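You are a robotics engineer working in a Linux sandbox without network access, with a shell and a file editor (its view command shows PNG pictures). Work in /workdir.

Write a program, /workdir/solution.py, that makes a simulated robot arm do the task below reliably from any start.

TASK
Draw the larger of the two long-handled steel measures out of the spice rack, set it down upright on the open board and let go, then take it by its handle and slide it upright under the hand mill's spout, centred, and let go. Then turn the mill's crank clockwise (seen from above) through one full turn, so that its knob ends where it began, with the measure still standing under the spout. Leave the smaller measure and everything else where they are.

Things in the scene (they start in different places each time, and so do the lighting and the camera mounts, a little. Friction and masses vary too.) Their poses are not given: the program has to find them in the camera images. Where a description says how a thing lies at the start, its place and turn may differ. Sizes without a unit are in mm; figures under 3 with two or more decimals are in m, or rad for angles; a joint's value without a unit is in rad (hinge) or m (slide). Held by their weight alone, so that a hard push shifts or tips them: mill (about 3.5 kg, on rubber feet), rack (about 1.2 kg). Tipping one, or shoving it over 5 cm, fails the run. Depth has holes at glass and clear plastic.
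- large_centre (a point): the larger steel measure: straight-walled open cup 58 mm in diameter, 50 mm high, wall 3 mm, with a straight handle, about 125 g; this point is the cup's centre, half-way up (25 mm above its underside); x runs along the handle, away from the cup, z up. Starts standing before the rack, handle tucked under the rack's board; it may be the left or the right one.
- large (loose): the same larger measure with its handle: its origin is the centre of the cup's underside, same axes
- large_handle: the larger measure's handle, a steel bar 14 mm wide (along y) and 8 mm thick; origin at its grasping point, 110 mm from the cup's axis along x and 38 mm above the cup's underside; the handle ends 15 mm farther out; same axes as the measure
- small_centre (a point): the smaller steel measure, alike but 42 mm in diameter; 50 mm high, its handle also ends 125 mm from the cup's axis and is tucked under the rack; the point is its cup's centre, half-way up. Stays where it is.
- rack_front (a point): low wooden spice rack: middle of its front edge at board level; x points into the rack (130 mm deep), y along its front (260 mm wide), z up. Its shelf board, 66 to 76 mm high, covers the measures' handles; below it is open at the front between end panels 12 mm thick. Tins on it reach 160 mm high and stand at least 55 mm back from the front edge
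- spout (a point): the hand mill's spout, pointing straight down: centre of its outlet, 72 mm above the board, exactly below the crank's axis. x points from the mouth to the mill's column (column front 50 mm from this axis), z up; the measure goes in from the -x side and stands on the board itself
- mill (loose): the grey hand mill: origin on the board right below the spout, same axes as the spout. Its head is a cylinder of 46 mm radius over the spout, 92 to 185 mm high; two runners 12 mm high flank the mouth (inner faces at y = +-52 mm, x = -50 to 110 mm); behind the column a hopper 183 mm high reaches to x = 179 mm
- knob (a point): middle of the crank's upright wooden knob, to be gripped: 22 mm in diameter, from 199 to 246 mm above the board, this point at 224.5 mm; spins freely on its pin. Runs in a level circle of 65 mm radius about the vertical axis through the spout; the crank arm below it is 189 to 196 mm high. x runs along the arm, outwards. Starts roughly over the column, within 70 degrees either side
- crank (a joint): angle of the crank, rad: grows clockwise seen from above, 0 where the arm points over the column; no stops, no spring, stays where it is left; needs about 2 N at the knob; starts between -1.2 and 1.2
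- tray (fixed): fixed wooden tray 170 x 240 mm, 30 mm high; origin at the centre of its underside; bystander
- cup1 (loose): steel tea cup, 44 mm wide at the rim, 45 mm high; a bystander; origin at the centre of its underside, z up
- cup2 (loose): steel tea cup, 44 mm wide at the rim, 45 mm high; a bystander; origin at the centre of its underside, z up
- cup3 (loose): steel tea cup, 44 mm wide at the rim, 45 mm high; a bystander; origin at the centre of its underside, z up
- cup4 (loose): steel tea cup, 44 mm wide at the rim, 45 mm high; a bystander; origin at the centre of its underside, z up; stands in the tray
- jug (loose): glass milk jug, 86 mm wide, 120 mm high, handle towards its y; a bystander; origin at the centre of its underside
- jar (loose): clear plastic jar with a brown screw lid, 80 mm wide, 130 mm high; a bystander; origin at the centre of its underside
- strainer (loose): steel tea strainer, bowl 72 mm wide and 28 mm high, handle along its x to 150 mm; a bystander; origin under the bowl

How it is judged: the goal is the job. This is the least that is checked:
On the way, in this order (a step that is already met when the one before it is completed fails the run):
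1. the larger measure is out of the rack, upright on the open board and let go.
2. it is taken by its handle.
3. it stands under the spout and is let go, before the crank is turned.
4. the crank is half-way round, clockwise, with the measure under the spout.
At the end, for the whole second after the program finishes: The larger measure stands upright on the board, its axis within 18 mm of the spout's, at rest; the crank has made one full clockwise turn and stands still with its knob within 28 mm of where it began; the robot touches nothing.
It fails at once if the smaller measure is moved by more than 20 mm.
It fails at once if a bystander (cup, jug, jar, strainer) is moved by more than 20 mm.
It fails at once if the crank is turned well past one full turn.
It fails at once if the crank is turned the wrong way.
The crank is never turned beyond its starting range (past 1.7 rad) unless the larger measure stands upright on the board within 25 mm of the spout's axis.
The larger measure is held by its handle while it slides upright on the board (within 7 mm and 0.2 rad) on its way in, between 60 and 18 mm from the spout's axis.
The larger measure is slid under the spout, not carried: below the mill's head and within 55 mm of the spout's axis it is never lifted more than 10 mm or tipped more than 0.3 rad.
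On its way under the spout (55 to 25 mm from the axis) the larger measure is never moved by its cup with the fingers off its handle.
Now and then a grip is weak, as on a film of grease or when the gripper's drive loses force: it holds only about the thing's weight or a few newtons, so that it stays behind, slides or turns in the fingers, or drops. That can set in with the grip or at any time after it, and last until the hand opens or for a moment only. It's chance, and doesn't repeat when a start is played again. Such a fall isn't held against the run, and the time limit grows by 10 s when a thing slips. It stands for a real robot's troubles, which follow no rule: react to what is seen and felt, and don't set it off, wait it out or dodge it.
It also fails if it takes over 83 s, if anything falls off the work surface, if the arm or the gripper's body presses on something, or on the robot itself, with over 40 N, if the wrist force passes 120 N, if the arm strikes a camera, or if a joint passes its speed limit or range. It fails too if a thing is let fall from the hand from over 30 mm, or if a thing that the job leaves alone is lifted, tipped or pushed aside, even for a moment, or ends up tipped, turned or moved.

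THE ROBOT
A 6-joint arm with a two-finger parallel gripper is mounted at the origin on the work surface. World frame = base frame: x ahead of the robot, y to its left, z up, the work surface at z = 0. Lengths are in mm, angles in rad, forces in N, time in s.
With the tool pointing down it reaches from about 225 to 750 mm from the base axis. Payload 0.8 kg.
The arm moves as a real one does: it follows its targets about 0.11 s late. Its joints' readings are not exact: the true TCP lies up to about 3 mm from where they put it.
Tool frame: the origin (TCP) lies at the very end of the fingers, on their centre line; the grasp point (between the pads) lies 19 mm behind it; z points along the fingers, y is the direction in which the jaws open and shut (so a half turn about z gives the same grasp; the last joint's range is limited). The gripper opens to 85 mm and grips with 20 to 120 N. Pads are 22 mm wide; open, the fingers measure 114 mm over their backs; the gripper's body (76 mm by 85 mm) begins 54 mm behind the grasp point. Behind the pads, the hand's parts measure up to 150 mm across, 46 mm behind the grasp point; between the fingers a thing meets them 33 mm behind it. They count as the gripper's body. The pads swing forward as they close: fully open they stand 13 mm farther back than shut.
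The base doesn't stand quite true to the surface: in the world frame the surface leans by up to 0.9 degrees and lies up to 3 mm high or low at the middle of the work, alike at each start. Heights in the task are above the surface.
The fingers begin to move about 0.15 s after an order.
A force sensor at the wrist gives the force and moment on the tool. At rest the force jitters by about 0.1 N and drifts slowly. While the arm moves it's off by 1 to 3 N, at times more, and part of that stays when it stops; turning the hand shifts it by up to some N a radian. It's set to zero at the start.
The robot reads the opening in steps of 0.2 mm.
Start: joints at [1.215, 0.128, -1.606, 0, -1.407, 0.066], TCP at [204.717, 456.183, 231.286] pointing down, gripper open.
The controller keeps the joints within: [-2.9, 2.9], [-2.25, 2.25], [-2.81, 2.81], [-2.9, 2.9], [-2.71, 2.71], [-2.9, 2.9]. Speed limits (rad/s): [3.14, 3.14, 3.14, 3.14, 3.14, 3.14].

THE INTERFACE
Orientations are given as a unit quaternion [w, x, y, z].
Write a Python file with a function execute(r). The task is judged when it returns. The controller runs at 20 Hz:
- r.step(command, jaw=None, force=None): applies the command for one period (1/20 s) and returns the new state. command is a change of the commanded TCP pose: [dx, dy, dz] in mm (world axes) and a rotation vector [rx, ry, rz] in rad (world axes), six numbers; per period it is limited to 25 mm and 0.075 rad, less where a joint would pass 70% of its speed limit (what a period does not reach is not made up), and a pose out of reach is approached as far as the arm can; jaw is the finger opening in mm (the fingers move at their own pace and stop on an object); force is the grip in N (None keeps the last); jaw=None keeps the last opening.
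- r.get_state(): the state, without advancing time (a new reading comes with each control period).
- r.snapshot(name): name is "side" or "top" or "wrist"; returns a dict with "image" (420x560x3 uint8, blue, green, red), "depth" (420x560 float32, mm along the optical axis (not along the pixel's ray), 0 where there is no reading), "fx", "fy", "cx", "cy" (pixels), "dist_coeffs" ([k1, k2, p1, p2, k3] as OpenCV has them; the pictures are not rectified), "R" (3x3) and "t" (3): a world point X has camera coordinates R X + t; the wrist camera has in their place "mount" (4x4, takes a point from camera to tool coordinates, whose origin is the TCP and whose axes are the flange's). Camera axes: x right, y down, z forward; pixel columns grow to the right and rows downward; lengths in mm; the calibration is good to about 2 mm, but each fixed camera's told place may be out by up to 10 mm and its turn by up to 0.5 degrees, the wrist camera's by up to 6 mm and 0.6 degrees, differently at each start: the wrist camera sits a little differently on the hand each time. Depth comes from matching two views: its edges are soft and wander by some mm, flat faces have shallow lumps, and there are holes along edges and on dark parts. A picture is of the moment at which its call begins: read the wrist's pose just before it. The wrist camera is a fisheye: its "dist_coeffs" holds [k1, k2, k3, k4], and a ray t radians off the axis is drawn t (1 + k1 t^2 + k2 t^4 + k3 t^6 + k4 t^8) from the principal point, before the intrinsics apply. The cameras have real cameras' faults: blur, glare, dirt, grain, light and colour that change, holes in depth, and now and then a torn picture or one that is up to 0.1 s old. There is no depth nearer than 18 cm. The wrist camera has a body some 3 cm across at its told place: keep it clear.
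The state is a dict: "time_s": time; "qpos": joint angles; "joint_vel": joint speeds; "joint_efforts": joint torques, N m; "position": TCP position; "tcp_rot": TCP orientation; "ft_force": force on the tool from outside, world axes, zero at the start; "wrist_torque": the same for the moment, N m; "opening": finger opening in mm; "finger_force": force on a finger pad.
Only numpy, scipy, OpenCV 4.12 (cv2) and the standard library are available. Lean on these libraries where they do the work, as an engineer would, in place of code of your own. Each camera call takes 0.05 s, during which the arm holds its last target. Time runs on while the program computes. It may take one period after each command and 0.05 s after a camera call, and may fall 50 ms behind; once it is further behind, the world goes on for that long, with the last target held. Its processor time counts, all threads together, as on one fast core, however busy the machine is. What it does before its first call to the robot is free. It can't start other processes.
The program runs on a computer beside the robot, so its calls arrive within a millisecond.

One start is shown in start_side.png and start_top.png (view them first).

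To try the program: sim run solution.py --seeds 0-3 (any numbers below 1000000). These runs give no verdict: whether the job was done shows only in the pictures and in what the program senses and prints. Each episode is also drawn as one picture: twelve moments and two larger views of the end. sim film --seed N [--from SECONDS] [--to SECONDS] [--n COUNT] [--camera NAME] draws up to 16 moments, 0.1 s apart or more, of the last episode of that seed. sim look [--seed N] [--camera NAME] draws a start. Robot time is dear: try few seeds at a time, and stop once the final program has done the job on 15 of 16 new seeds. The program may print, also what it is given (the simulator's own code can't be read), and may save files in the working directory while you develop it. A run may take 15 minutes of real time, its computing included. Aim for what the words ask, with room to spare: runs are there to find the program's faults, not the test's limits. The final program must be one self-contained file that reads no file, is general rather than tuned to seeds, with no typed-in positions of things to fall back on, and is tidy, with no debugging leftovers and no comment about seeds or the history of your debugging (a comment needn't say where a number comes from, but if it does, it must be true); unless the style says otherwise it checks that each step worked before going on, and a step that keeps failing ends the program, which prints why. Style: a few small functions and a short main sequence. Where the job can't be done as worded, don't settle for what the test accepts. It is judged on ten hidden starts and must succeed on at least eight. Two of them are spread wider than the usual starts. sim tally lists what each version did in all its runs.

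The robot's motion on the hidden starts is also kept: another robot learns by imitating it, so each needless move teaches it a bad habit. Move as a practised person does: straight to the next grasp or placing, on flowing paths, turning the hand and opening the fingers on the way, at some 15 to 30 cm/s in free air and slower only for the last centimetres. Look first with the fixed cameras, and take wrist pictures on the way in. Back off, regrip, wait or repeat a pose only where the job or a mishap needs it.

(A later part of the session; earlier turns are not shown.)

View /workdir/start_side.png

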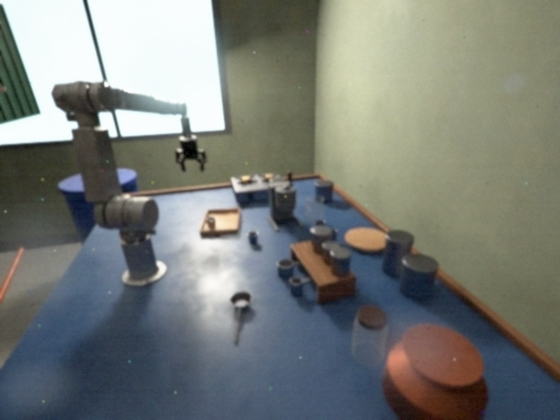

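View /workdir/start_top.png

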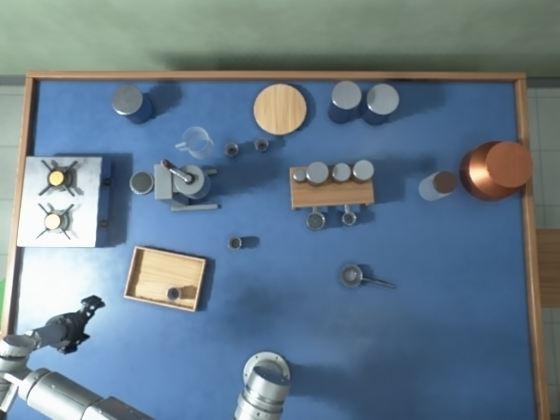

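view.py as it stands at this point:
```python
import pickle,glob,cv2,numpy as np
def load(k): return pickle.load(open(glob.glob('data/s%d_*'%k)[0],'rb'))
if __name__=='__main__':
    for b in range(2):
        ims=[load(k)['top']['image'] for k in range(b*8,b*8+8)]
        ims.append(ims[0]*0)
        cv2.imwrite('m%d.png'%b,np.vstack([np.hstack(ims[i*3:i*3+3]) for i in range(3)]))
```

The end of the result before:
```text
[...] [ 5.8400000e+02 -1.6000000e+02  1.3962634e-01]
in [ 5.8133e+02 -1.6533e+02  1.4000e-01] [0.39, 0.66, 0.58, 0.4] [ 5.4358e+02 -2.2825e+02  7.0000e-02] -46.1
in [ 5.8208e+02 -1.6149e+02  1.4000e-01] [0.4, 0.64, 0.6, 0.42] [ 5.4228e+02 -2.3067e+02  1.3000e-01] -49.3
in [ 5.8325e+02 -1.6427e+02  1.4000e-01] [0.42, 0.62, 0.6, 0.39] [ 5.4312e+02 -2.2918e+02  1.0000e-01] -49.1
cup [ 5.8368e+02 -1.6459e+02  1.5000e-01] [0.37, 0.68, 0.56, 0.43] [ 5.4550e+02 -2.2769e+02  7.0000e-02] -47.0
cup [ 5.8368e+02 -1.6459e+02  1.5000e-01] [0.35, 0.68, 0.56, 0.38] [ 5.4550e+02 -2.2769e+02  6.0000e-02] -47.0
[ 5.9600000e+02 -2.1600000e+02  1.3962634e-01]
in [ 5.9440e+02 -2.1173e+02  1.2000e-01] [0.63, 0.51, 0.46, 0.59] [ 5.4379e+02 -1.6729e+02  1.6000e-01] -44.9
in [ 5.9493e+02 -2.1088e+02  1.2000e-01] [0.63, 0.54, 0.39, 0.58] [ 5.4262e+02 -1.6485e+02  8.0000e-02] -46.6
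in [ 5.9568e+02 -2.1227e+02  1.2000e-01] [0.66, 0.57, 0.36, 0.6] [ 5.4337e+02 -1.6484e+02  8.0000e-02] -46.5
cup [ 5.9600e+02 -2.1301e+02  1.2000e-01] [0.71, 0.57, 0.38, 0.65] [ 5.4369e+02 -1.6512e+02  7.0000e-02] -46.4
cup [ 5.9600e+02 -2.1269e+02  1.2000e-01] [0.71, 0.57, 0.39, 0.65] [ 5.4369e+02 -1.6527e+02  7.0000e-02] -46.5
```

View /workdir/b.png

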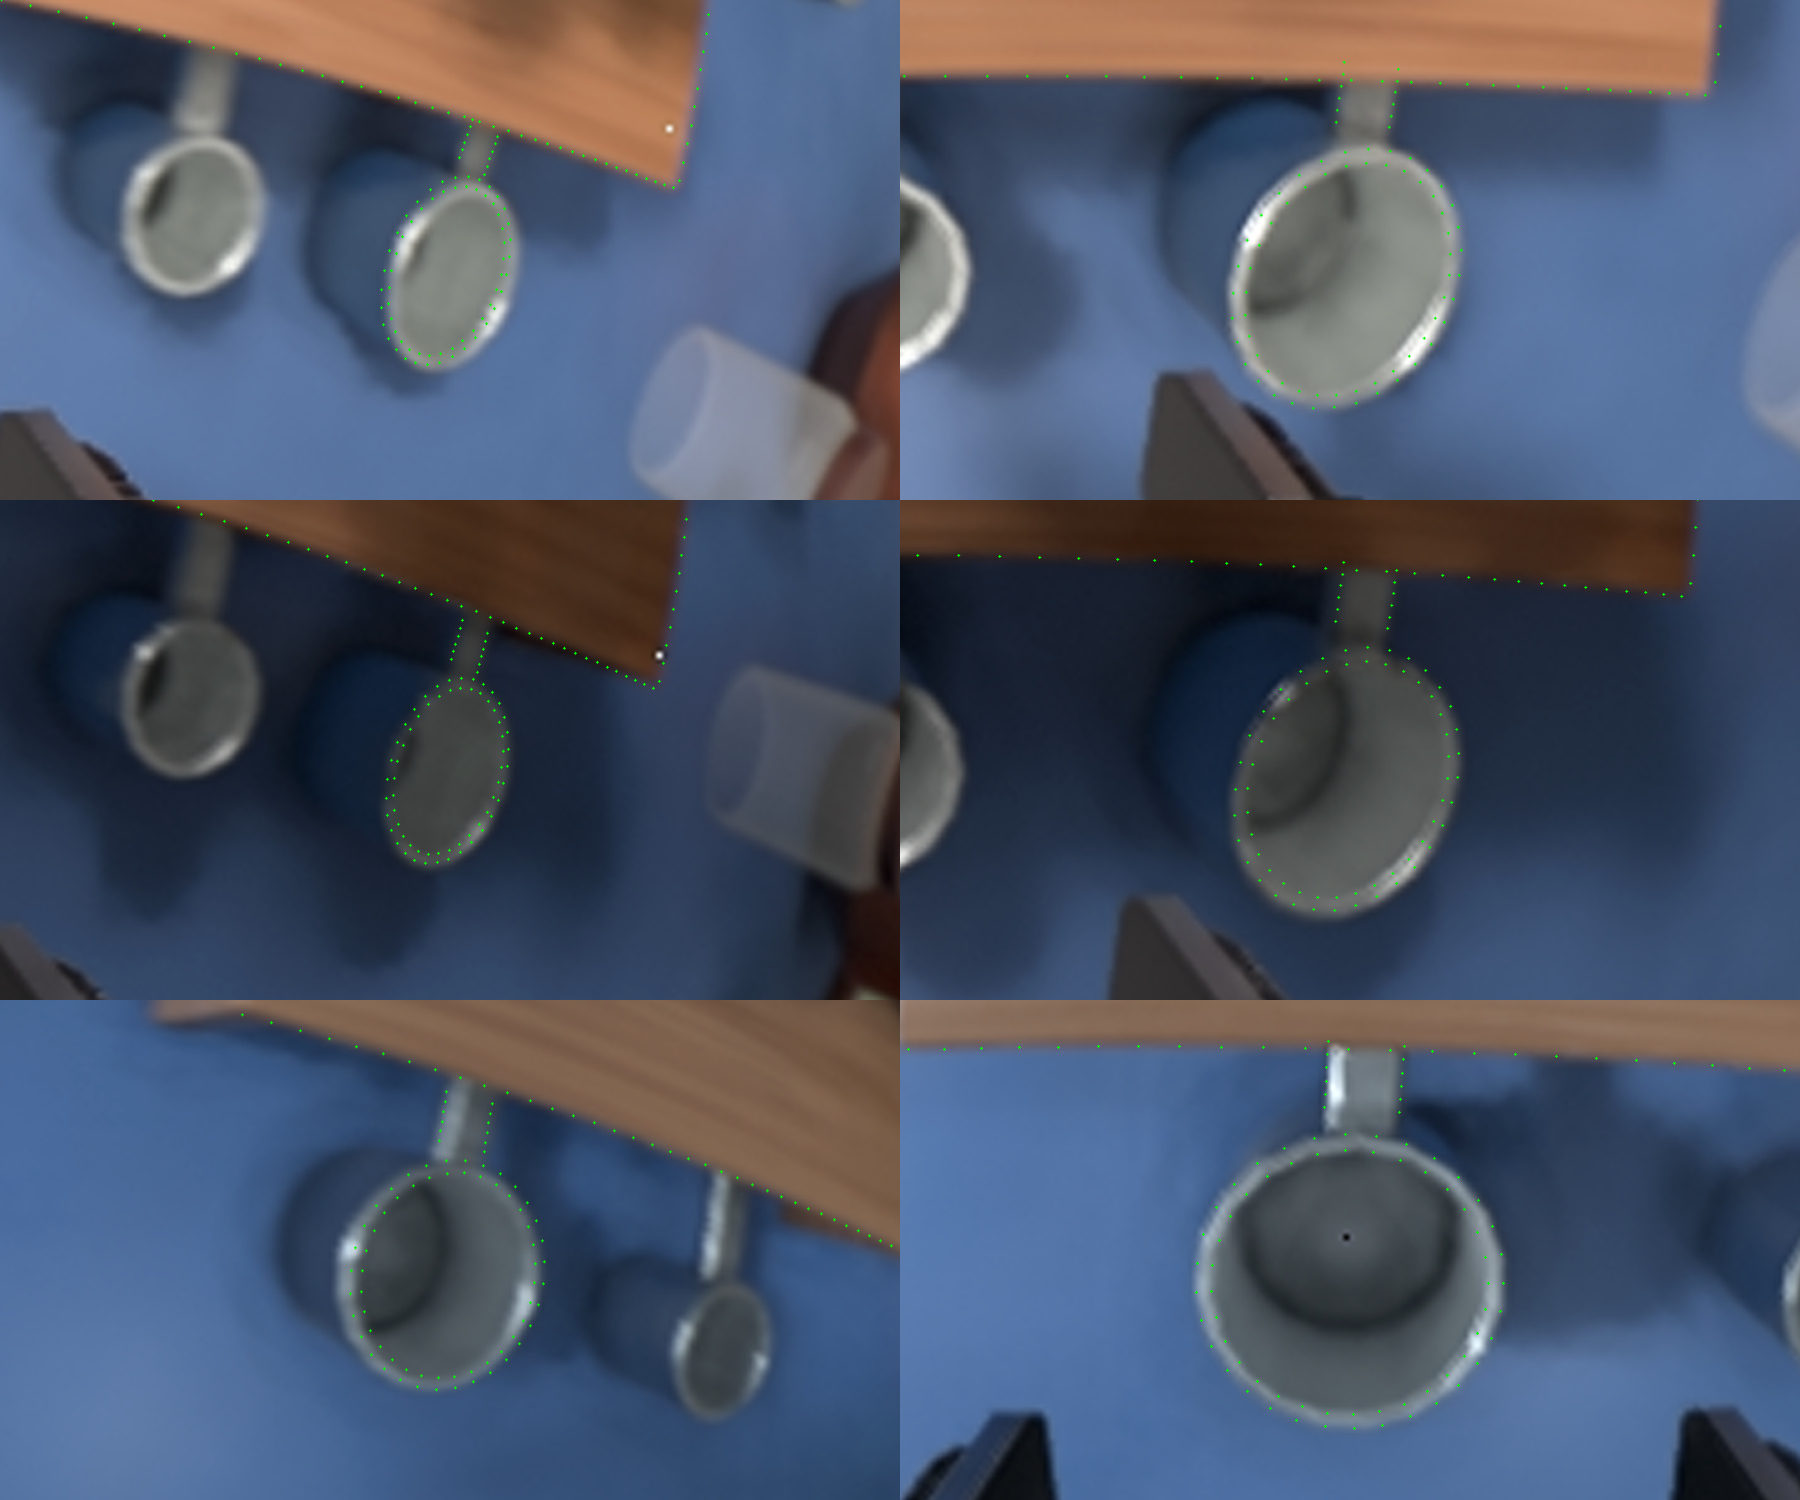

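```bash
cd /workdir; cat > solution.py <<'E'
"""Draw the large measure out of the rack, slide it under the mill's spout and turn the crank once.

The top camera maps the board. Wrist pictures taken on the way refine each pose by fitting the
thing's known edges. Lengths are in mm and angles in rad. A thing's pose is (x, y, yaw); the
hand's is (x, y, z, yaw, tilt), its yaw being the side on which the wrist camera sits.
"""
import itertools

import cv2
import numpy as np
from scipy import ndimage, optimize
from scipy.interpolate import BPoly
from scipy.spatial.transform import Rotation

DT = 0.05
FAST, CARRY, SLOW, CREEP = 260.0, 190.0, 120.0, 14.0    # mm/s
ACCEL = 900.0                                           # mm/s^2
TRAVEL = np.array([1, 1, 1, 200.0, 200.0])              # mm of travel per unit of hand pose
TRIES = 4

CUP_WIDTH, HANDLE_WIDTH, KNOB_WIDTH = 58.0, 14.0, 22.0
HANDLE_X = 108.0                # where the handle is taken, from the cup's axis
CRANK_RADIUS = 65.0
GRASP_Z, LIFT, HOVER_Z = 21.0, 9.0, 100.0               # fingertip heights at the measure
KNOB_Z, KNOB_HOVER_Z = 209.0, 268.0                     # and at the knob
KNOB_TILT = 0.25                # leaning the hand back lets it reach round a distant mill
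SEEN = 0.45                     # least edge score of a good fit

CELL = 4.0
MAP_CORNER, MAP_SHAPE = np.array([100.0, -620.0]), (200, 310)
MAP_XY = MAP_CORNER + CELL * np.moveaxis(np.indices(MAP_SHAPE), 0, -1)


class Failure(Exception):
    """The job cannot go on."""


# ---------------------------------------------------------------- geometry

def unit(angle):
    return np.array([np.cos(angle), np.sin(angle)])


def place(points, pose):
    """World (x, y) of points given in the frame of a pose, or of an array of poses."""
    x, y = np.atleast_2d(points)[:, :2].T
    px, py, yaw = np.moveaxis(np.asarray(pose, float), -1, 0)[..., None]
    return np.stack([px + np.cos(yaw) * x - np.sin(yaw) * y, py + np.sin(yaw) * x + np.cos(yaw) * y], -1)


def local(points, pose):
    """The x and the y of world points in the frame of a pose."""
    offset = points[..., :2] - pose[:2]
    return offset @ unit(pose[2]), offset @ unit(pose[2] + np.pi / 2)


def distance(a, b):
    return np.linalg.norm(a[..., :2] - b[..., :2], axis=-1)


def height(plane, points):
    return points[..., :2] @ plane[:2] + plane[2]


def fit_board(points):
    """The plane z = a x + b y + c on which most of the points lie."""
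    terms = np.c_[points[:, :2], np.ones(len(points))]
    keep = abs(points[:, 2] - np.median(points[:, 2])) < 15
    for _ in range(4):
        plane = np.linalg.lstsq(terms[keep], points[keep, 2], rcond=None)[0]
        error = points[:, 2] - terms @ plane
        keep = abs(error) < 2.5 * error[keep].std()
    return plane


# ---------------------------------------------------------------- edge models, as short segments

def segments(points):
    return np.stack([points[:-1], points[1:]], 1)


def circle(x, radius, z, count):
    ring = radius * unit(np.linspace(0, 2 * np.pi, count + 1)).T + [x, 0]
    return segments(np.c_[ring, np.full(count + 1, z)])


def mirrored(*lines):
    """Straight edges (start, end, count) and their mirror images across y = 0."""
    half = np.concatenate([segments(np.linspace(a, b, count + 1)) for a, b, count in lines])
    return np.concatenate([half, half * [1, -1, 1]])


PAD_EDGES = mirrored(([10, 43.4, -13], [-10, 43.4, -13], 8), ([11, 44, -13], [11, 50.4, -13], 8),
                     ([-11, 43.4, -15], [-11, 43.4, -34], 8), ([11, 50.4, -14], [11, 50.4, -44], 8))
MEASURE_EDGES = np.concatenate([circle(0, 29, 50, 32), circle(0, 26, 50, 24), mirrored(
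    ([31, 7, 42], [124, 7, 42], 28), ([125, 0, 42], [125, 6, 42], 5))])
HEAD_EDGES = np.concatenate([circle(0, 45, 185, 40), circle(0, 18, 187.5, 16), circle(0, 10, 199.5, 12)])
MILL_EDGES = np.concatenate([HEAD_EDGES, circle(143, 35, 183, 16), mirrored(
    ([54, 53, 184], [104, 53, 184], 6), ([104, 0, 184], [104, 53, 184], 5), ([54, 0, 184], [54, 53, 184], 5),
    ([-50, 52, 12], [40, 52, 12], 8), ([-50, 67, 12], [110, 67, 12], 12), ([-50, 52, 12], [-50, 67, 12], 3))])
CRANK_EDGES = np.concatenate([HEAD_EDGES, circle(CRANK_RADIUS, 10.5, 245, 24),
                              mirrored(([14, 9, 196], [52, 9, 196], 12))])


# ---------------------------------------------------------------- pictures

def pixel_rays(shot, stride):
    """Camera-frame rays, scaled to depth 1, of every stride-th pixel."""
    rows, cols = np.indices(shot["depth"].shape)[:, ::stride, ::stride]
    matrix = np.array([[shot["fx"], 0, shot["cx"]], [0, shot["fy"], shot["cy"]], [0, 0, 1]])
    undistort = cv2.fisheye.undistortPoints if "mount" in shot else cv2.undistortPoints
    pixels = np.c_[cols.ravel(), rows.ravel()][:, None].astype(float)
    flat = undistort(pixels, matrix, np.array(shot["dist_coeffs"], float))[:, 0]
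    return np.c_[flat, np.ones(len(flat))]


class View:
    """A wrist picture, and the camera's pose (4x4) in the frame in which things are sought."""

    def __init__(self, shot, camera):
        self.shot, self.axes, self.origin = shot, camera[:3, :3], camera[:3, 3]
        self.image = cv2.GaussianBlur(np.sqrt(shot["image"].astype(np.float32) + 8), (0, 0), 0.7)

    def pixels(self, points):
        shot, ray = self.shot, (points - self.origin) @ self.axes
        aside = np.linalg.norm(ray[..., :2], axis=-1, keepdims=True) + 1e-9
        angle = np.arctan2(aside, ray[..., 2:])
        drawn = angle * np.polyval([*shot["dist_coeffs"][::-1], 1], angle ** 2)
        return ray[..., :2] / aside * drawn * [shot["fx"], shot["fy"]] + [shot["cx"], shot["cy"]]

    def shows(self, points):
        """Which points are inside the picture and not behind the open hand."""
        u, v = self.pixels(points).T
        return (abs(u - 280) < 260) & (v > 8) & (v < np.where(abs(u - 287) < 30, 298, 245))

    def board(self):
        """The board's plane from the depth picture, or None from too near."""
        rays, depth = pixel_rays(self.shot, 10), self.shot["depth"][::10, ::10].ravel()
        points = (rays * depth[:, None]) @ self.axes.T + self.origin
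        points = points[(depth > 0) & (abs(points[:, 2]) < 35) & (np.linalg.norm(rays, axis=1) < 1.8)]
        return fit_board(points) if self.origin[2] > 220 and len(points) > 100 else None

    def fit(self, model, guess, span):
        """The three parameters, within about guess +- span, that lay the segments model(parameters)
        best on the picture's edges, and their score (0 to 1)."""
        best = np.array(guess, float)
        trials = np.array(list(itertools.product(np.linspace(-1, 1, 11), repeat=3)))
        across = np.linspace(-50, 50, 201)
        for reach in np.outer([1, 0.4, 0.12], span):
            ends = self.pixels(model(best))
            middle, normal = ends.mean(1), (ends[:, 1] - ends[:, 0])[:, ::-1] * [1, -1]
            normal /= np.linalg.norm(normal, axis=1, keepdims=True)
            shifts = np.array([((self.pixels(model(best + step)).mean(1) - middle) * normal).sum(1) * 100
                               for step in np.diag(reach / 100)])
            scan = (middle[:, None] + normal[:, None] * across[:, None]).astype(np.float32)
            colours = cv2.remap(self.image, scan, None, cv2.INTER_LINEAR, borderMode=cv2.BORDER_REPLICATE)
            contrast = np.linalg.norm(np.gradient(colours, axis=1), axis=2)
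            edge = ndimage.gaussian_filter1d(contrast / (contrast + 0.25), max(0.5, abs(shifts).max(0).mean() / 5))
            columns = (trials @ shifts * 2 + 100).astype(np.float32)
            rows = np.indices(columns.shape, np.float32)[1]
            scores = cv2.remap(edge, columns, rows, cv2.INTER_LINEAR).mean(1)
            best += trials[scores.argmax()] * reach
        return best, scores.max()

    def locate(self, edges, guess, span, board):
        """Pose and score of a thing that stands on the board."""
        def posed(pose, edges):
            foot = place(edges.reshape(-1, 3), pose).reshape(-1, 2, 2)
            return np.dstack([foot, height(board, foot)]) + edges[..., 2:] * np.r_[-board[:2], 1]

        shown = edges[self.shows(posed(guess, edges).mean(1))]
        if len(shown) < 24:
            return guess, 0.0
        return self.fit(lambda pose: posed(pose, shown), guess, span)


# ---------------------------------------------------------------- the arm

def hand_rotation(pose):
    return Rotation.from_euler("ZYX", [pose[3], pose[4], np.pi])


class Arm:
    """Moves the hand with a continuous velocity, works the fingers and takes wrist pictures."""

    def __init__(self, r):
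        self.r, self.state = r, r.get_state()
        tool_x = self.tool()[:3, 0]
        self.target = np.r_[self.state["position"], np.arctan2(tool_x[1], tool_x[0]), 0]
        self.velocity = np.zeros(5)
        self.jaw, self.force = 85.0, 40.0
        self.mount = self.calibrate_mount()

    def calibrate_mount(self):
        """The wrist camera's mount, shifted so that the open pads appear where they are."""
        shots = [self.r.snapshot("wrist") for _ in range(2)]
        mount = np.array(shots[0]["mount"])
        fits = [View(shot, mount).fit(lambda shift: PAD_EDGES - shift, [0, 0, 0], [8, 8, 8]) for shot in shots]
        mount[:3, 3] += max(fits, key=lambda fit: fit[1])[0]
        return mount

    def tool(self):
        frame = np.eye(4)
        frame[:3, :3] = Rotation.from_quat(np.roll(self.state["tcp_rot"], -1)).as_matrix()
        frame[:3, 3] = self.state["position"]
        return frame

    def look(self):
        self.state = self.r.get_state()
        return View(self.r.snapshot("wrist"), self.tool() @ self.mount)

    def step(self, pose):
        """Command a pose for one period."""
        turn = (hand_rotation(pose) * hand_rotation(self.target).inv()).as_rotvec()
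        self.state = self.r.step([*(pose - self.target)[:3], *turn], jaw=self.jaw, force=self.force)
        self.velocity, self.target = (pose - self.target) * TRAVEL / DT, pose

    def go(self, path, speed=FAST, within=0.05, blend=30.0, until=lambda: False):
        """Follow poses, rounding corners within `blend`, up to `within` of the last one.
        Returns False if until() cut the move short."""
        path = np.atleast_2d(path)
        legs = np.linalg.norm(np.diff(path, axis=0) * TRAVEL, axis=1)
        for index, pose in enumerate(path):
            near = blend if index < len(legs) else within
            while np.linalg.norm(gap := (pose - self.target) * TRAVEL) > near:
                if until():
                    return False
                left = np.linalg.norm(gap) + legs[index:].sum()
                change = gap / np.linalg.norm(gap) * min(speed, np.sqrt(ACCEL * left), left / DT) - self.velocity
                change *= min(1, ACCEL * DT / (np.linalg.norm(change) + 1e-9))
                self.step(self.target + (self.velocity + change) * DT / TRAVEL)
        return True

    def wait(self, until, periods=30):
        for _ in range(periods):
            self.step(self.target)
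            if until():
                return True
        return False

    def feel(self, limit):
        """A test for the force on the hand differing from the present one by more than the limit."""
        rest = self.state["ft_force"]
        return lambda: np.linalg.norm(self.state["ft_force"] - rest) > limit

    def close(self, width):
        self.jaw = width - 12
        self.step(self.target)

    def holds(self, width):
        return abs(self.state["opening"] - width) < 3

    def await_grip(self, width):
        """Wait for the closing fingers to stop; tells whether they hold a thing of that width."""
        openings = [self.state["opening"]]

        def stopped():
            openings.append(self.state["opening"])
            return openings[-1] < width + 3 and abs(openings[-1] - openings[-2]) < 0.3

        self.wait(stopped)
        return self.holds(width)

    def release(self, opening):
        self.jaw = opening
        self.wait(lambda: self.state["opening"] > opening - 6)


# ---------------------------------------------------------------- the scene

def rasterise(points, weights):
    cells = np.round((points[:, :2] - MAP_CORNER) / CELL).astype(int)
    sums = np.bincount(np.ravel_multi_index(cells.T, MAP_SHAPE, mode="clip"), weights, np.prod(MAP_SHAPE))
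    return cv2.GaussianBlur(sums.reshape(MAP_SHAPE).astype(np.float32), (0, 0), 0.7)


def sample(grid, points):
    return ndimage.map_coordinates(grid, np.moveaxis((points - MAP_CORNER) / CELL, -1, 0), order=1, mode="nearest")


def mill_outline(x, y):
    return (np.hypot(x, y) < 46) | ((x > 40) & (x < 105) & (abs(y) < 52)) | (np.hypot(x - 143, y) < 36)


def rack_outline(x, y, margin=0):
    return (abs(x - 65) < 65 + margin) & (abs(y) < 130 + margin)


def match_outline(name, filled, outline, yaws):
    """The pose in which an outline covers filled cells and is surrounded by empty ones."""
    patch = CELL * np.moveaxis(np.mgrid[-50:51, -50:51], 0, -1)

    def best_at(yaw):
        inside = outline(*local(patch, np.array([0, 0, yaw]))).astype(np.float32)
        template = (2 * inside - cv2.dilate(inside, np.ones((9, 9)))) / inside.sum()
        scores = cv2.filter2D(filled, -1, template, borderType=cv2.BORDER_CONSTANT)
        return scores.max(), *MAP_XY.reshape(-1, 2)[scores.argmax()], yaw

    rough = max(map(best_at, yaws))[3]
    score, *pose = max(map(best_at, rough + np.linspace(-0.12, 0.12, 9)))
    if score < 0.45:
        raise Failure(f"the {name} is not to be seen")
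    return np.array(pose)


def find_measures(heights, rack):
    """Poses of the large and the small measure: the best pair of rims in front of the rack."""
    spots = place(np.mgrid[-90:-25:2, -110:111:2].reshape(2, -1).T, rack)
    ring, low = unit(np.linspace(0, 2 * np.pi, 24, endpoint=False)).T, np.clip(heights, 0, 25)

    def rim_scores(radius):
        return sum(weight * sample(low, spots[:, None] + (radius + offset) * ring).mean(1)
                   for offset, weight in ((0, 1), (-14, -0.5), (14, -0.5)))

    large = spots[rim_scores(27.5).argmax()]
    small = spots[np.where(distance(spots, large) > 55, rim_scores(19.5), -np.inf).argmax()]
    return np.r_[large, rack[2]], np.r_[small, rack[2]]


def clearance_map(blocked):
    signed = ndimage.distance_transform_edt(~blocked) - ndimage.distance_transform_edt(blocked)
    return ndimage.gaussian_filter(CELL * (signed - np.sign(signed) / 2), 1)


class Scene:
    """What is known of the board and the things on it, first from the top camera."""

    def __init__(self, r):
        shots = [r.snapshot("top") for _ in range(4)]
        rays = pixel_rays(shots[0], 1)
        points = np.concatenate([(rays * shot["depth"].reshape(-1, 1))[shot["depth"].ravel() > 0] for shot in shots])
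        points = (points - shots[0]["t"]) @ np.array(shots[0]["R"])
        points = points[((points[:, :2] > MAP_CORNER) & (points[:, :2] < MAP_XY[-1, -1])).all(1)]
        self.board = fit_board(points[::20])
        z = points[:, 2] - height(self.board, points)
        counts = rasterise(points, None)
        heights = rasterise(points, z) / (counts + 1e-3)

        def filled(low, high):
            return np.minimum(rasterise(points, (z > low) & (z < high)) / len(shots), 1)

        self.mill = match_outline("mill", filled(168, 260), mill_outline, np.arange(-1.6, 4.7, 0.2))
        self.rack = match_outline("rack", filled(62, 175), rack_outline, np.arange(-1.4, 1.5, 0.2))
        self.measure, small = find_measures(heights, self.rack)
        self.crank = np.r_[self.mill[:2], self.mill[2] + self.knob_bearing(points, z)]
        self.crank_goal = None
        self.map_error = np.zeros(2)
        unseen = ndimage.binary_opening(counts < 0.3, iterations=2)     # glass, mostly
        self.clearance = self.obstacles(ndimage.binary_opening(heights > 8) | unseen,
                                        (filled(90, 400) > 0.4) | unseen, small)

    def knob_bearing(self, points, z):
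        """The knob's direction in the mill's frame."""
        x, y = local(points, self.mill)
        weights = np.clip(z - 195, 0, 50) ** 2 * (abs(np.hypot(x, y) - CRANK_RADIUS) < 25)
        return np.arctan2(weights @ y, weights @ x)

    def obstacles(self, raised, tall, small):
        """Clearance maps for the cup and fingers, for the handle (it fits under the shelf) and for the hand."""
        x, y = local(MAP_XY, self.measure)
        raised = raised & (np.hypot(x, y) > 44) & ~((x > 0) & (x < 125) & (abs(y) < 22))
        x, y = local(MAP_XY, self.mill)
        raised = raised & (np.hypot(x, y) > 66) | (x > -50) & (x < 110) & (abs(y) < 68) & ((abs(y) > 52) | (x > 50))
        x, y = local(MAP_XY, self.rack)
        rack = rack_outline(x, y)
        raised = raised & ~rack_outline(x, y, 16) | rack & (abs(y) > 118)
        x, y = local(MAP_XY, small)
        raised |= (np.hypot(x, y) < 23) | (x > 0) & (x < 125) & (abs(y) < 10)
        return {"cup": clearance_map(raised | rack), "handle": clearance_map(raised), "hand": clearance_map(tall)}

    def gaps(self, poses, discs):
        """Free room around each disc (map, x, y, radius) that moves with the measure, at each of its poses."""
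        return np.stack([sample(self.clearance[name], place([x, y], poses)[..., 0, :] + self.map_error) - radius
                         for name, x, y, radius in discs], -1)

    def hand(self, pose, along, z, twist=0.0):
        """The upright hand's pose at a distance along the measure's handle and a height above the board."""
        xy = place([along, 0], pose)[0]
        return np.r_[xy, height(self.board, xy) + z, pose[2] + twist, 0]

    def hand_at_knob(self, crank, z):
        yaw = np.arctan2(self.mill[1], self.mill[0]) - 2.4      # camera and lean towards the robot
        xy = place([CRANK_RADIUS, 0], crank)[0] - 225 * self.board[:2] - 19 * np.sin(KNOB_TILT) * unit(yaw)
        return np.r_[xy, height(self.board, xy) + z, yaw, KNOB_TILT]


# ---------------------------------------------------------------- planning the measure's route

HANDLE_DISCS = [("handle", x, 0, 8) for x in (45, 70, 95, 118)]
MEASURE_DISCS = [("cup", 0, 0, 29)] + HANDLE_DISCS


def hand_discs(along, opening, twist=0.0):
    """Discs that cover the fingers, the linkage and the camera of a hand on the measure."""
    finger = opening / 2 + 5
    parts = [("cup", 0, finger, 12), ("cup", 0, -finger, 12), ("hand", 0, 55, 20), ("hand", 0, -55, 20),
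             ("hand", 0, 0, 42), ("hand", 69, 0, 15)]
    return [(name, *place([x, y], [along, 0, twist])[0], radius) for name, x, y, radius in parts]


def crowding(scene, poses, discs):
    return np.exp(-np.maximum(scene.gaps(poses, discs), -60) / 9).sum(-1)


def curves(controls, count=32):
    """Bezier curves of poses, from a list of control poses that may each be a batch."""
    controls = np.array(np.broadcast_arrays(*controls))
    return np.moveaxis(BPoly(controls[:, None], [0, 1])(np.linspace(0, 1, count)), 0, -2)


def route_cost(scene, routes, discs):
    """Length of each route, counting stretches near obstacles many times over."""
    steps = np.linalg.norm(np.diff(place([[0, 0], [HANDLE_X, 0]], routes), axis=-3), axis=-1).mean(-1)
    return ((steps + 1) * (1 + 6 * crowding(scene, routes[..., 1:, :], discs))).sum(-1)


def cheapest(cost, guesses):
    """The set of poses, from several guesses at it, that minimises a cost which takes batches."""
    scale = np.resize([1, 1, 0.01], np.shape(guesses[0]))

    def value_and_slope(flat):
        batch = np.vstack([flat, flat + 0.1 * np.eye(len(flat))]).reshape(-1, *scale.shape) * scale
        values = np.log(cost(*np.moveaxis(batch, 1, 0)))
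        return values[0], (values[1:] - values[0]) / 0.1

    results = [optimize.minimize(value_and_slope, (guess / scale).ravel(), jac=True, method="L-BFGS-B",
                                 options={"maxfun": 60, "ftol": 1e-5}) for guess in guesses]
    return min(results, key=lambda result: result.fun).x.reshape(scale.shape) * scale


def slide_routes(scene, start, bend, end):
    """Routes under the spout; of `end` only the yaw counts."""
    return curves([start, bend, end * [0, 0, 1] + np.r_[scene.mill[:2], 0]])


def slide_cost(scene, *controls):
    routes = slide_routes(scene, *controls)
    past_wrist_range = np.maximum(-2.2 - routes[..., 2].min(-1), 0)
    return route_cost(scene, routes, MEASURE_DISCS + hand_discs(HANDLE_X, 40)) + 1e4 * past_wrist_range ** 2


def plan_slide(scene):
    start = scene.measure
    bend = np.r_[place([-min(70, distance(start, scene.mill) / 2), 0], scene.mill)[0], start[2]]
    return slide_routes(scene, start, *cheapest(lambda *controls: slide_cost(scene, start, *controls),
                                                [np.array([bend, start])]))


def plan_carry(scene, twist):
    """A route out of the rack to a roomy spot before the mill from which the slide is clear too."""
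    start, held = scene.measure, MEASURE_DISCS + hand_discs(0, CUP_WIDTH, twist)
    regrip = MEASURE_DISCS + [disc for along in (0, 55, HANDLE_X) for disc in hand_discs(along, 80)]

    def cost(first, second, third, spot, bend, end):
        behind_rack_front = np.maximum(local(place([125, 0], spot)[:, 0], scene.rack)[0] + 30, 0)
        too_near_mill = np.maximum(130 - distance(spot, scene.mill), 0)
        return (route_cost(scene, curves([start, first, second, third, spot]), held)
                + 1.3 * slide_cost(scene, spot, bend, end) + 150 * crowding(scene, spot, regrip)
                + 0.1 * behind_rack_front ** 2 + too_near_mill ** 2)

    def guess(aside):
        drawn = np.r_[place([-130, 0], start)[0], start[2]]
        spot = np.r_[place([-130 * np.cos(aside), 130 * np.sin(aside)], scene.mill)[0], scene.mill[2] - np.pi - aside]
        bend = np.r_[place([-70, 0], scene.mill)[0], spot[2]]
        return np.array([*np.linspace(drawn, spot, 4)[[0, 0, 2, 3]], bend, spot])

    return curves([start, *cheapest(cost, [guess(0), guess(0.6)])[:4]], 48)


def grasp_twist(scene):
    """The least turn of the hand about the cup that keeps it clear of tall things."""
    return min(np.linspace(-0.6, 0.6, 13), key=lambda twist: abs(twist) + crowding(
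        scene, scene.measure, [disc for disc in hand_discs(0, 80, twist) if disc[0] == "hand"]))


# ---------------------------------------------------------------- looking

def sight(arm, scene, goal, stations, edges, guess, span):
    """Head for the goal and locate a thing at each station (a distance from the goal) on the way.
    Returns its median pose, or None, and sets the board's height by it."""
    found = []
    for station in stations:
        arm.go(goal, within=station)
        view = arm.look()
        board = view.board()
        board = scene.board if board is None else board
        pose, score = view.locate(edges, guess, span, board)
        if score > SEEN:
            found.append([*pose, height(board, pose)])
    if not found:
        return None
    *pose, level = np.median(found, axis=0)
    scene.board[2] += level - height(scene.board, np.array(pose))
    return np.array(pose)


def search(arm, scene, edges, guess, span, offsets):
    """Locate a thing that has strayed, from a standstill, trying the guess with each offset."""
    arm.wait(lambda: False, 3)
    for _ in range(TRIES):
        view = arm.look()
        pose, score = max((view.locate(edges, guess + offset, span, scene.board) for offset in offsets),
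                          key=lambda fit: fit[1])
        if score > SEEN:
            return pose
    raise Failure("lost sight of the " + ("crank" if edges is CRANK_EDGES else "measure"))


def measure_edges(scene):
    """The measure's edges that neither the shelf nor the mill's head covers."""
    spots = place(MEASURE_EDGES.mean(1), scene.measure)
    return MEASURE_EDGES[~rack_outline(*local(spots, scene.rack)) & (distance(spots, scene.mill) > 40)]


def search_measure(arm, scene):
    offsets = itertools.product((-40, -20, 0, 20, 40), (-40, -20, 0, 20, 40), (-0.4, 0, 0.4))
    return search(arm, scene, measure_edges(scene), scene.measure, (12, 12, 0.22), list(offsets))


def check_measure(arm, scene):
    """Find where the measure stands after letting go; rises for a wider look only if it has strayed."""
    pose, score = arm.look().locate(measure_edges(scene), scene.measure, (10, 10, 0.15), scene.board)
    if score < SEEN or distance(pose, scene.measure) > 12:
        arm.go(arm.target + [0, 0, HOVER_Z, 0, 0])
        pose = search_measure(arm, scene)
    scene.measure = pose


# ---------------------------------------------------------------- the steps

def pass_mill(arm, scene):
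    """Set off for the rack, locating the mill in passing."""
    bearing = np.arctan2(scene.mill[1], scene.mill[0])
    beside = np.r_[scene.mill[:2] - 190 * unit(bearing), 255, bearing + 0.1, 0]
    onwards = scene.hand(scene.measure, 0, HOVER_Z)
    rest = np.linalg.norm((onwards - beside) * TRAVEL)
    arm.go(beside, within=90)
    mill = sight(arm, scene, onwards, rest + np.array([30, -10, -50]), MILL_EDGES, scene.mill, (16, 16, 0.1))
    if mill is not None:
        scene.map_error = scene.mill[:2] - mill[:2]
        scene.measure[:2] -= scene.map_error
        scene.rack[:2] -= scene.map_error
        scene.mill, scene.crank[:2] = mill, mill[:2]


def draw_out(arm, scene):
    """Take the measure by its cup, carry it low to the open board, set it down and let go."""
    twist = grasp_twist(scene)
    hover = scene.hand(scene.measure, 0, HOVER_Z, twist)
    pose = sight(arm, scene, hover, (70, 40, 20), measure_edges(scene), scene.measure, (14, 14, 0.15))
    if pose is None:
        arm.go(hover)
        pose = search_measure(arm, scene)
    scene.measure = pose
    descent = [scene.hand(pose, 0, z, twist) for z in (70, GRASP_Z)]
    if arm.go(descent, SLOW, blend=12, until=arm.feel(10)):
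        arm.close(CUP_WIDTH)
        route = plan_carry(scene, twist)
        if arm.await_grip(CUP_WIDTH):
            carry(arm, scene, route, twist)
    arm.release(80)
    check_measure(arm, scene)
    if is_out(scene):
        return True
    arm.go(scene.hand(arm.target[[0, 1, 3]], 0, HOVER_Z), within=20)
    return False


def carry(arm, scene, route, twist):
    """Carry the cup along the route, stopping if it slips or bumps, and lower it until it stands."""
    bumped = arm.feel(12)
    path = [scene.hand(route[0], 0, GRASP_Z + LIFT + 8, twist)]
    path += [scene.hand(pose, 0, GRASP_Z + LIFT, twist) for pose in route[1:]]
    arm.go(path, CARRY, blend=14, within=3, until=lambda: bumped() or not arm.holds(CUP_WIDTH))
    scene.measure = route[-1] if distance(arm.target, route[-1]) < 4 else arm.target[[0, 1, 3]] - [0, 0, twist]
    arm.go(scene.hand(scene.measure, 0, GRASP_Z + 3, twist), SLOW, within=1)
    if not arm.go(scene.hand(scene.measure, 0, GRASP_Z - 4, twist), CREEP, until=arm.feel(4)):
        arm.step(np.r_[arm.target[:2], arm.state["position"][2], arm.target[3:]])


def is_out(scene):
    """Whether the measure stands clear of the rack, with room for the fingers at its handle."""
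    in_rack = rack_outline(*local(place([[0, 0], [125, 0]], scene.measure), scene.rack), 25).any()
    return not in_rack and scene.gaps(scene.measure, hand_discs(HANDLE_X, 55)).min() > 4


def slide_in(arm, scene):
    """Take the measure by its handle, slide it under the spout and let go."""
    pose = scene.measure
    if arm.target[2] > scene.hand(pose, 0, 60)[2]:
        arm.go(scene.hand(pose, HANDLE_X, 70), within=8)
    elif distance(arm.target, pose) < 55:       # still astride the cup: back away along the handle
        arm.go([scene.hand(pose, along, GRASP_Z) for along in (0, HANDLE_X)], blend=20, within=70)
    arm.jaw = 50
    if arm.go(scene.hand(pose, HANDLE_X, GRASP_Z), CARRY, until=arm.feel(10)):
        arm.close(HANDLE_WIDTH)
        route = plan_slide(scene)
        if arm.await_grip(HANDLE_WIDTH):
            bumped = arm.feel(10)
            arm.go([scene.hand(pose, HANDLE_X, GRASP_Z) for pose in route], SLOW, blend=10,
                   until=lambda: bumped() or not arm.holds(HANDLE_WIDTH))
            scene.measure = np.r_[arm.target[:2] - HANDLE_X * unit(arm.target[3]), arm.target[3]]
    arm.release(58)
    check_measure(arm, scene)
    return distance(scene.measure, scene.mill) < 7


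def rise_to_crank(arm, scene):
    """Leave the handle upwards, clear of the mill's head, and swing over towards the knob."""
    over_head = np.r_[place([65, 0], scene.measure)[0], scene.hand_at_knob(scene.crank, KNOB_HOVER_Z + 10)[2:]]
    arm.go([arm.target + [0, 0, 110, 0, 0], over_head], within=45)


def locate_crank(arm, scene, stations):
    hover = scene.hand_at_knob(scene.crank, KNOB_HOVER_Z)
    crank = sight(arm, scene, hover, stations, CRANK_EDGES, scene.crank, (8, 8, 0.25))
    if crank is None:
        arm.go(hover)
        crank = search(arm, scene, CRANK_EDGES, scene.crank, (12, 12, 0.15), np.outer(range(-5, 6), [0, 0, 0.25]))
    scene.crank = crank


def turn_crank(arm, scene):
    """Take the knob, drive it round to the end of the turn, let go and look where it stands."""
    descent = [scene.hand_at_knob(scene.crank, z) for z in (KNOB_HOVER_Z - 8, KNOB_Z)]
    if arm.go(descent, SLOW, blend=12, until=arm.feel(10)):
        arm.close(KNOB_WIDTH)
        rest = arm.state["ft_force"]
        if arm.await_grip(KNOB_WIDTH):
            drive_knob(arm, scene, rest)
    arm.release(58)
    arm.go(np.r_[arm.target[:2], scene.hand_at_knob(scene.crank, KNOB_HOVER_Z)[2:]], within=15)
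    locate_crank(arm, scene, (5, 0.05))
    return scene.crank[2] - scene.crank_goal < 0.12


def drive_knob(arm, scene, rest):
    """Move the held knob clockwise along its circle, giving way to forces along the crank arm."""
    crank, rate = scene.crank.copy(), 0.0
    while (left := crank[2] - scene.crank_goal) > 0 and arm.holds(KNOB_WIDTH):
        force = (arm.state["ft_force"] - rest)[:2]
        if np.linalg.norm(force) > 25:
            break
        outwards = unit(crank[2] + 0.11 * rate)     # the arm is that far behind its target
        crank[:2] += np.clip(0.08 * force @ outwards, -1, 1) * outwards
        rate = min(rate + 6 * DT, 2.2, np.sqrt(8 * left))
        crank[2] -= min(rate * DT, left + 1e-9)
        arm.step(scene.hand_at_knob(crank, KNOB_Z))
    scene.crank[2] = crank[2]


def attempt(step, arm, scene, trouble):
    if not any(step(arm, scene) for _ in range(TRIES)):
        raise Failure(trouble)


def execute(r):
    try:
        arm, scene = Arm(r), Scene(r)
        pass_mill(arm, scene)
        attempt(draw_out, arm, scene, "the measure would not come out of the rack")
        attempt(slide_in, arm, scene, "the measure would not go under the spout")
        rise_to_crank(arm, scene)
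        locate_crank(arm, scene, (60, 35, 15))
        scene.crank_goal = scene.crank[2] - 2 * np.pi
        attempt(turn_crank, arm, scene, "the crank would not go round")
        print("Done.")
    except Failure as failure:
        print(f"Stopped: {failure}.")
E
cat > off.py <<'E'
import solution as S,numpy as np,cv2,time,sys
from view import load
class R:
    def __init__(s,d):s.d=d;s.i=0
    def get_state(s):return s.d['state']
    def snapshot(s,n):
        if n=='wrist':return s.d[n]
        s.i+=1;return s.d.get(['top','top2','top3','top4'][s.i-1],s.d['top'])
ims=[];ms=[]
for k in range(36):
    r=R(load(k));t=time.process_time();a=S.Arm(r);sc=S.Scene(r);t1=time.process_time();tw=S.grasp_twist(sc);route=S.plan_carry(sc,tw);t2=time.process_time()
    ms.append(a.mount[:3,3]-r.d['wrist']['mount'][:3,3])
    g1=sc.gaps(route,S.MEASURE_DISCS+S.hand_discs(0,58,tw));sc.measure=route[-1];out=S.is_out(sc);sl=S.plan_slide(sc);g2=sc.gaps(sl,S.MEASURE_DISCS+S.hand_discs(108,40))
    print(k,'t %.2f %.2f'%(t1-t,t2-t1),'tw %.1f'%tw,'knob %.2f'%(sc.crank[2]-sc.mill[2]),'gaps cup %.0f han %.0f fin %.0f hand %.0f | %.0f'%(g1[:,0].min(),g1[:,1:5].min(),g1[:,5:7].min(),g1[:,7:].min(),g2.min()),'d %.0f'%S.distance(route[-1],sc.mill),'yaw',route[-1,2].round(2),sl[-1,2].round(2),'rackx %.0f'%S.local(S.place([125,0],route[-1])[0],sc.rack)[0],out)
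    im=np.full((*S.MAP_SHAPE,3),255,np.uint8);im[sc.clearance['cup']<0]=190;im[sc.clearance['handle']<0]=110;im[sc.clearance['hand']<0]-=np.uint8([0,70,70]);im=cv2.resize(im,None,fx=2,fy=2,interpolation=0)
    px=lambda p:tuple(np.round(((p-S.MAP_CORNER)/2+.5)[::-1]).astype(int).tolist())
    for rt,c in((route[::-1][::4],(0,150,0)),(sl[::-1][::6],(0,0,255)),(route[-1:],(255,0,255))):
        for p in rt: cv2.circle(im,px(p[:2]),14,c);cv2.line(im,px(S.place([29,0],p)[0]),px(S.place([125,0],p)[0]),c,2)
    im=im[::-1,::-1][50:310,110:530].copy();cv2.putText(im,str(k),(5,250),0,.7,(0,0,0),2);ims.append(im)
print(np.mean(ms,0),np.std(ms,0))
cv2.imwrite('a.png',np.vstack([np.hstack(ims[i*5:i*5+5]) for i in range(7)]))
E
OMP_NUM_THREADS=1 OPENBLAS_NUM_THREADS=1 python3 off.py
```

View /workdir/a.png

```text
Traceback (most recent call last):
  File "/workdir/off.py", line 11, in <module>
    r=R(load(k));t=time.process_time();a=S.Arm(r);sc=S.Scene(r);t1=time.process_time();tw=S.grasp_twist(sc);route=S.plan_carry(sc,tw);t2=time.process_time()
                                                                                          ~~~~~~~~~~~~~^^^^
  File "/workdir/solution.py", line 472, in grasp_twist
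    return min(np.linspace(-0.6, 0.6, 13), key=lambda twist: abs(twist) + crowding(
  File "/workdir/solution.py", line 472, in <lambda>
    return min(np.linspace(-0.6, 0.6, 13), key=lambda twist: abs(twist) + crowding(
                                                                          ~~~~~~~~^
  File "/workdir/solution.py", line 402, in crowding
    return np.exp(-np.maximum(scene.gaps(poses, discs), -60) / 9).sum(-1)
                              ~~~~~~~~~~^^^^^^^^^^^^^^
  File "/workdir/solution.py", line 373, in gaps
    return np.stack([sample(self.clearance[name], place([x, y], poses)[..., 0, :] + self.map_error) - radius
                     ~~~~~~^^^^^^^^^^^^^^^^^^^^^^^^^^^^^^^^^^^^^^^^^^^^^^^^^^^^^^^^^^^^^^^^^^^^^^^^
  File "/workdir/solution.py", line 278, in sample
    return ndimage.map_coordinates(grid, np.moveaxis((points - MAP_CORNER) / CELL, -1, 0), order=1, mode="nearest")
           ~~~~~~~~~~~~~~~~~~~~~~~^^^^^^^^^^^^^^^^^^^^^^^^^^^^^^^^^^^^^^^^^^^^^^^^^^^^^^^^^^^^^^^^^^^^^^^^^^^^^^^^^
RuntimeError: input and output rank must be > 0
```

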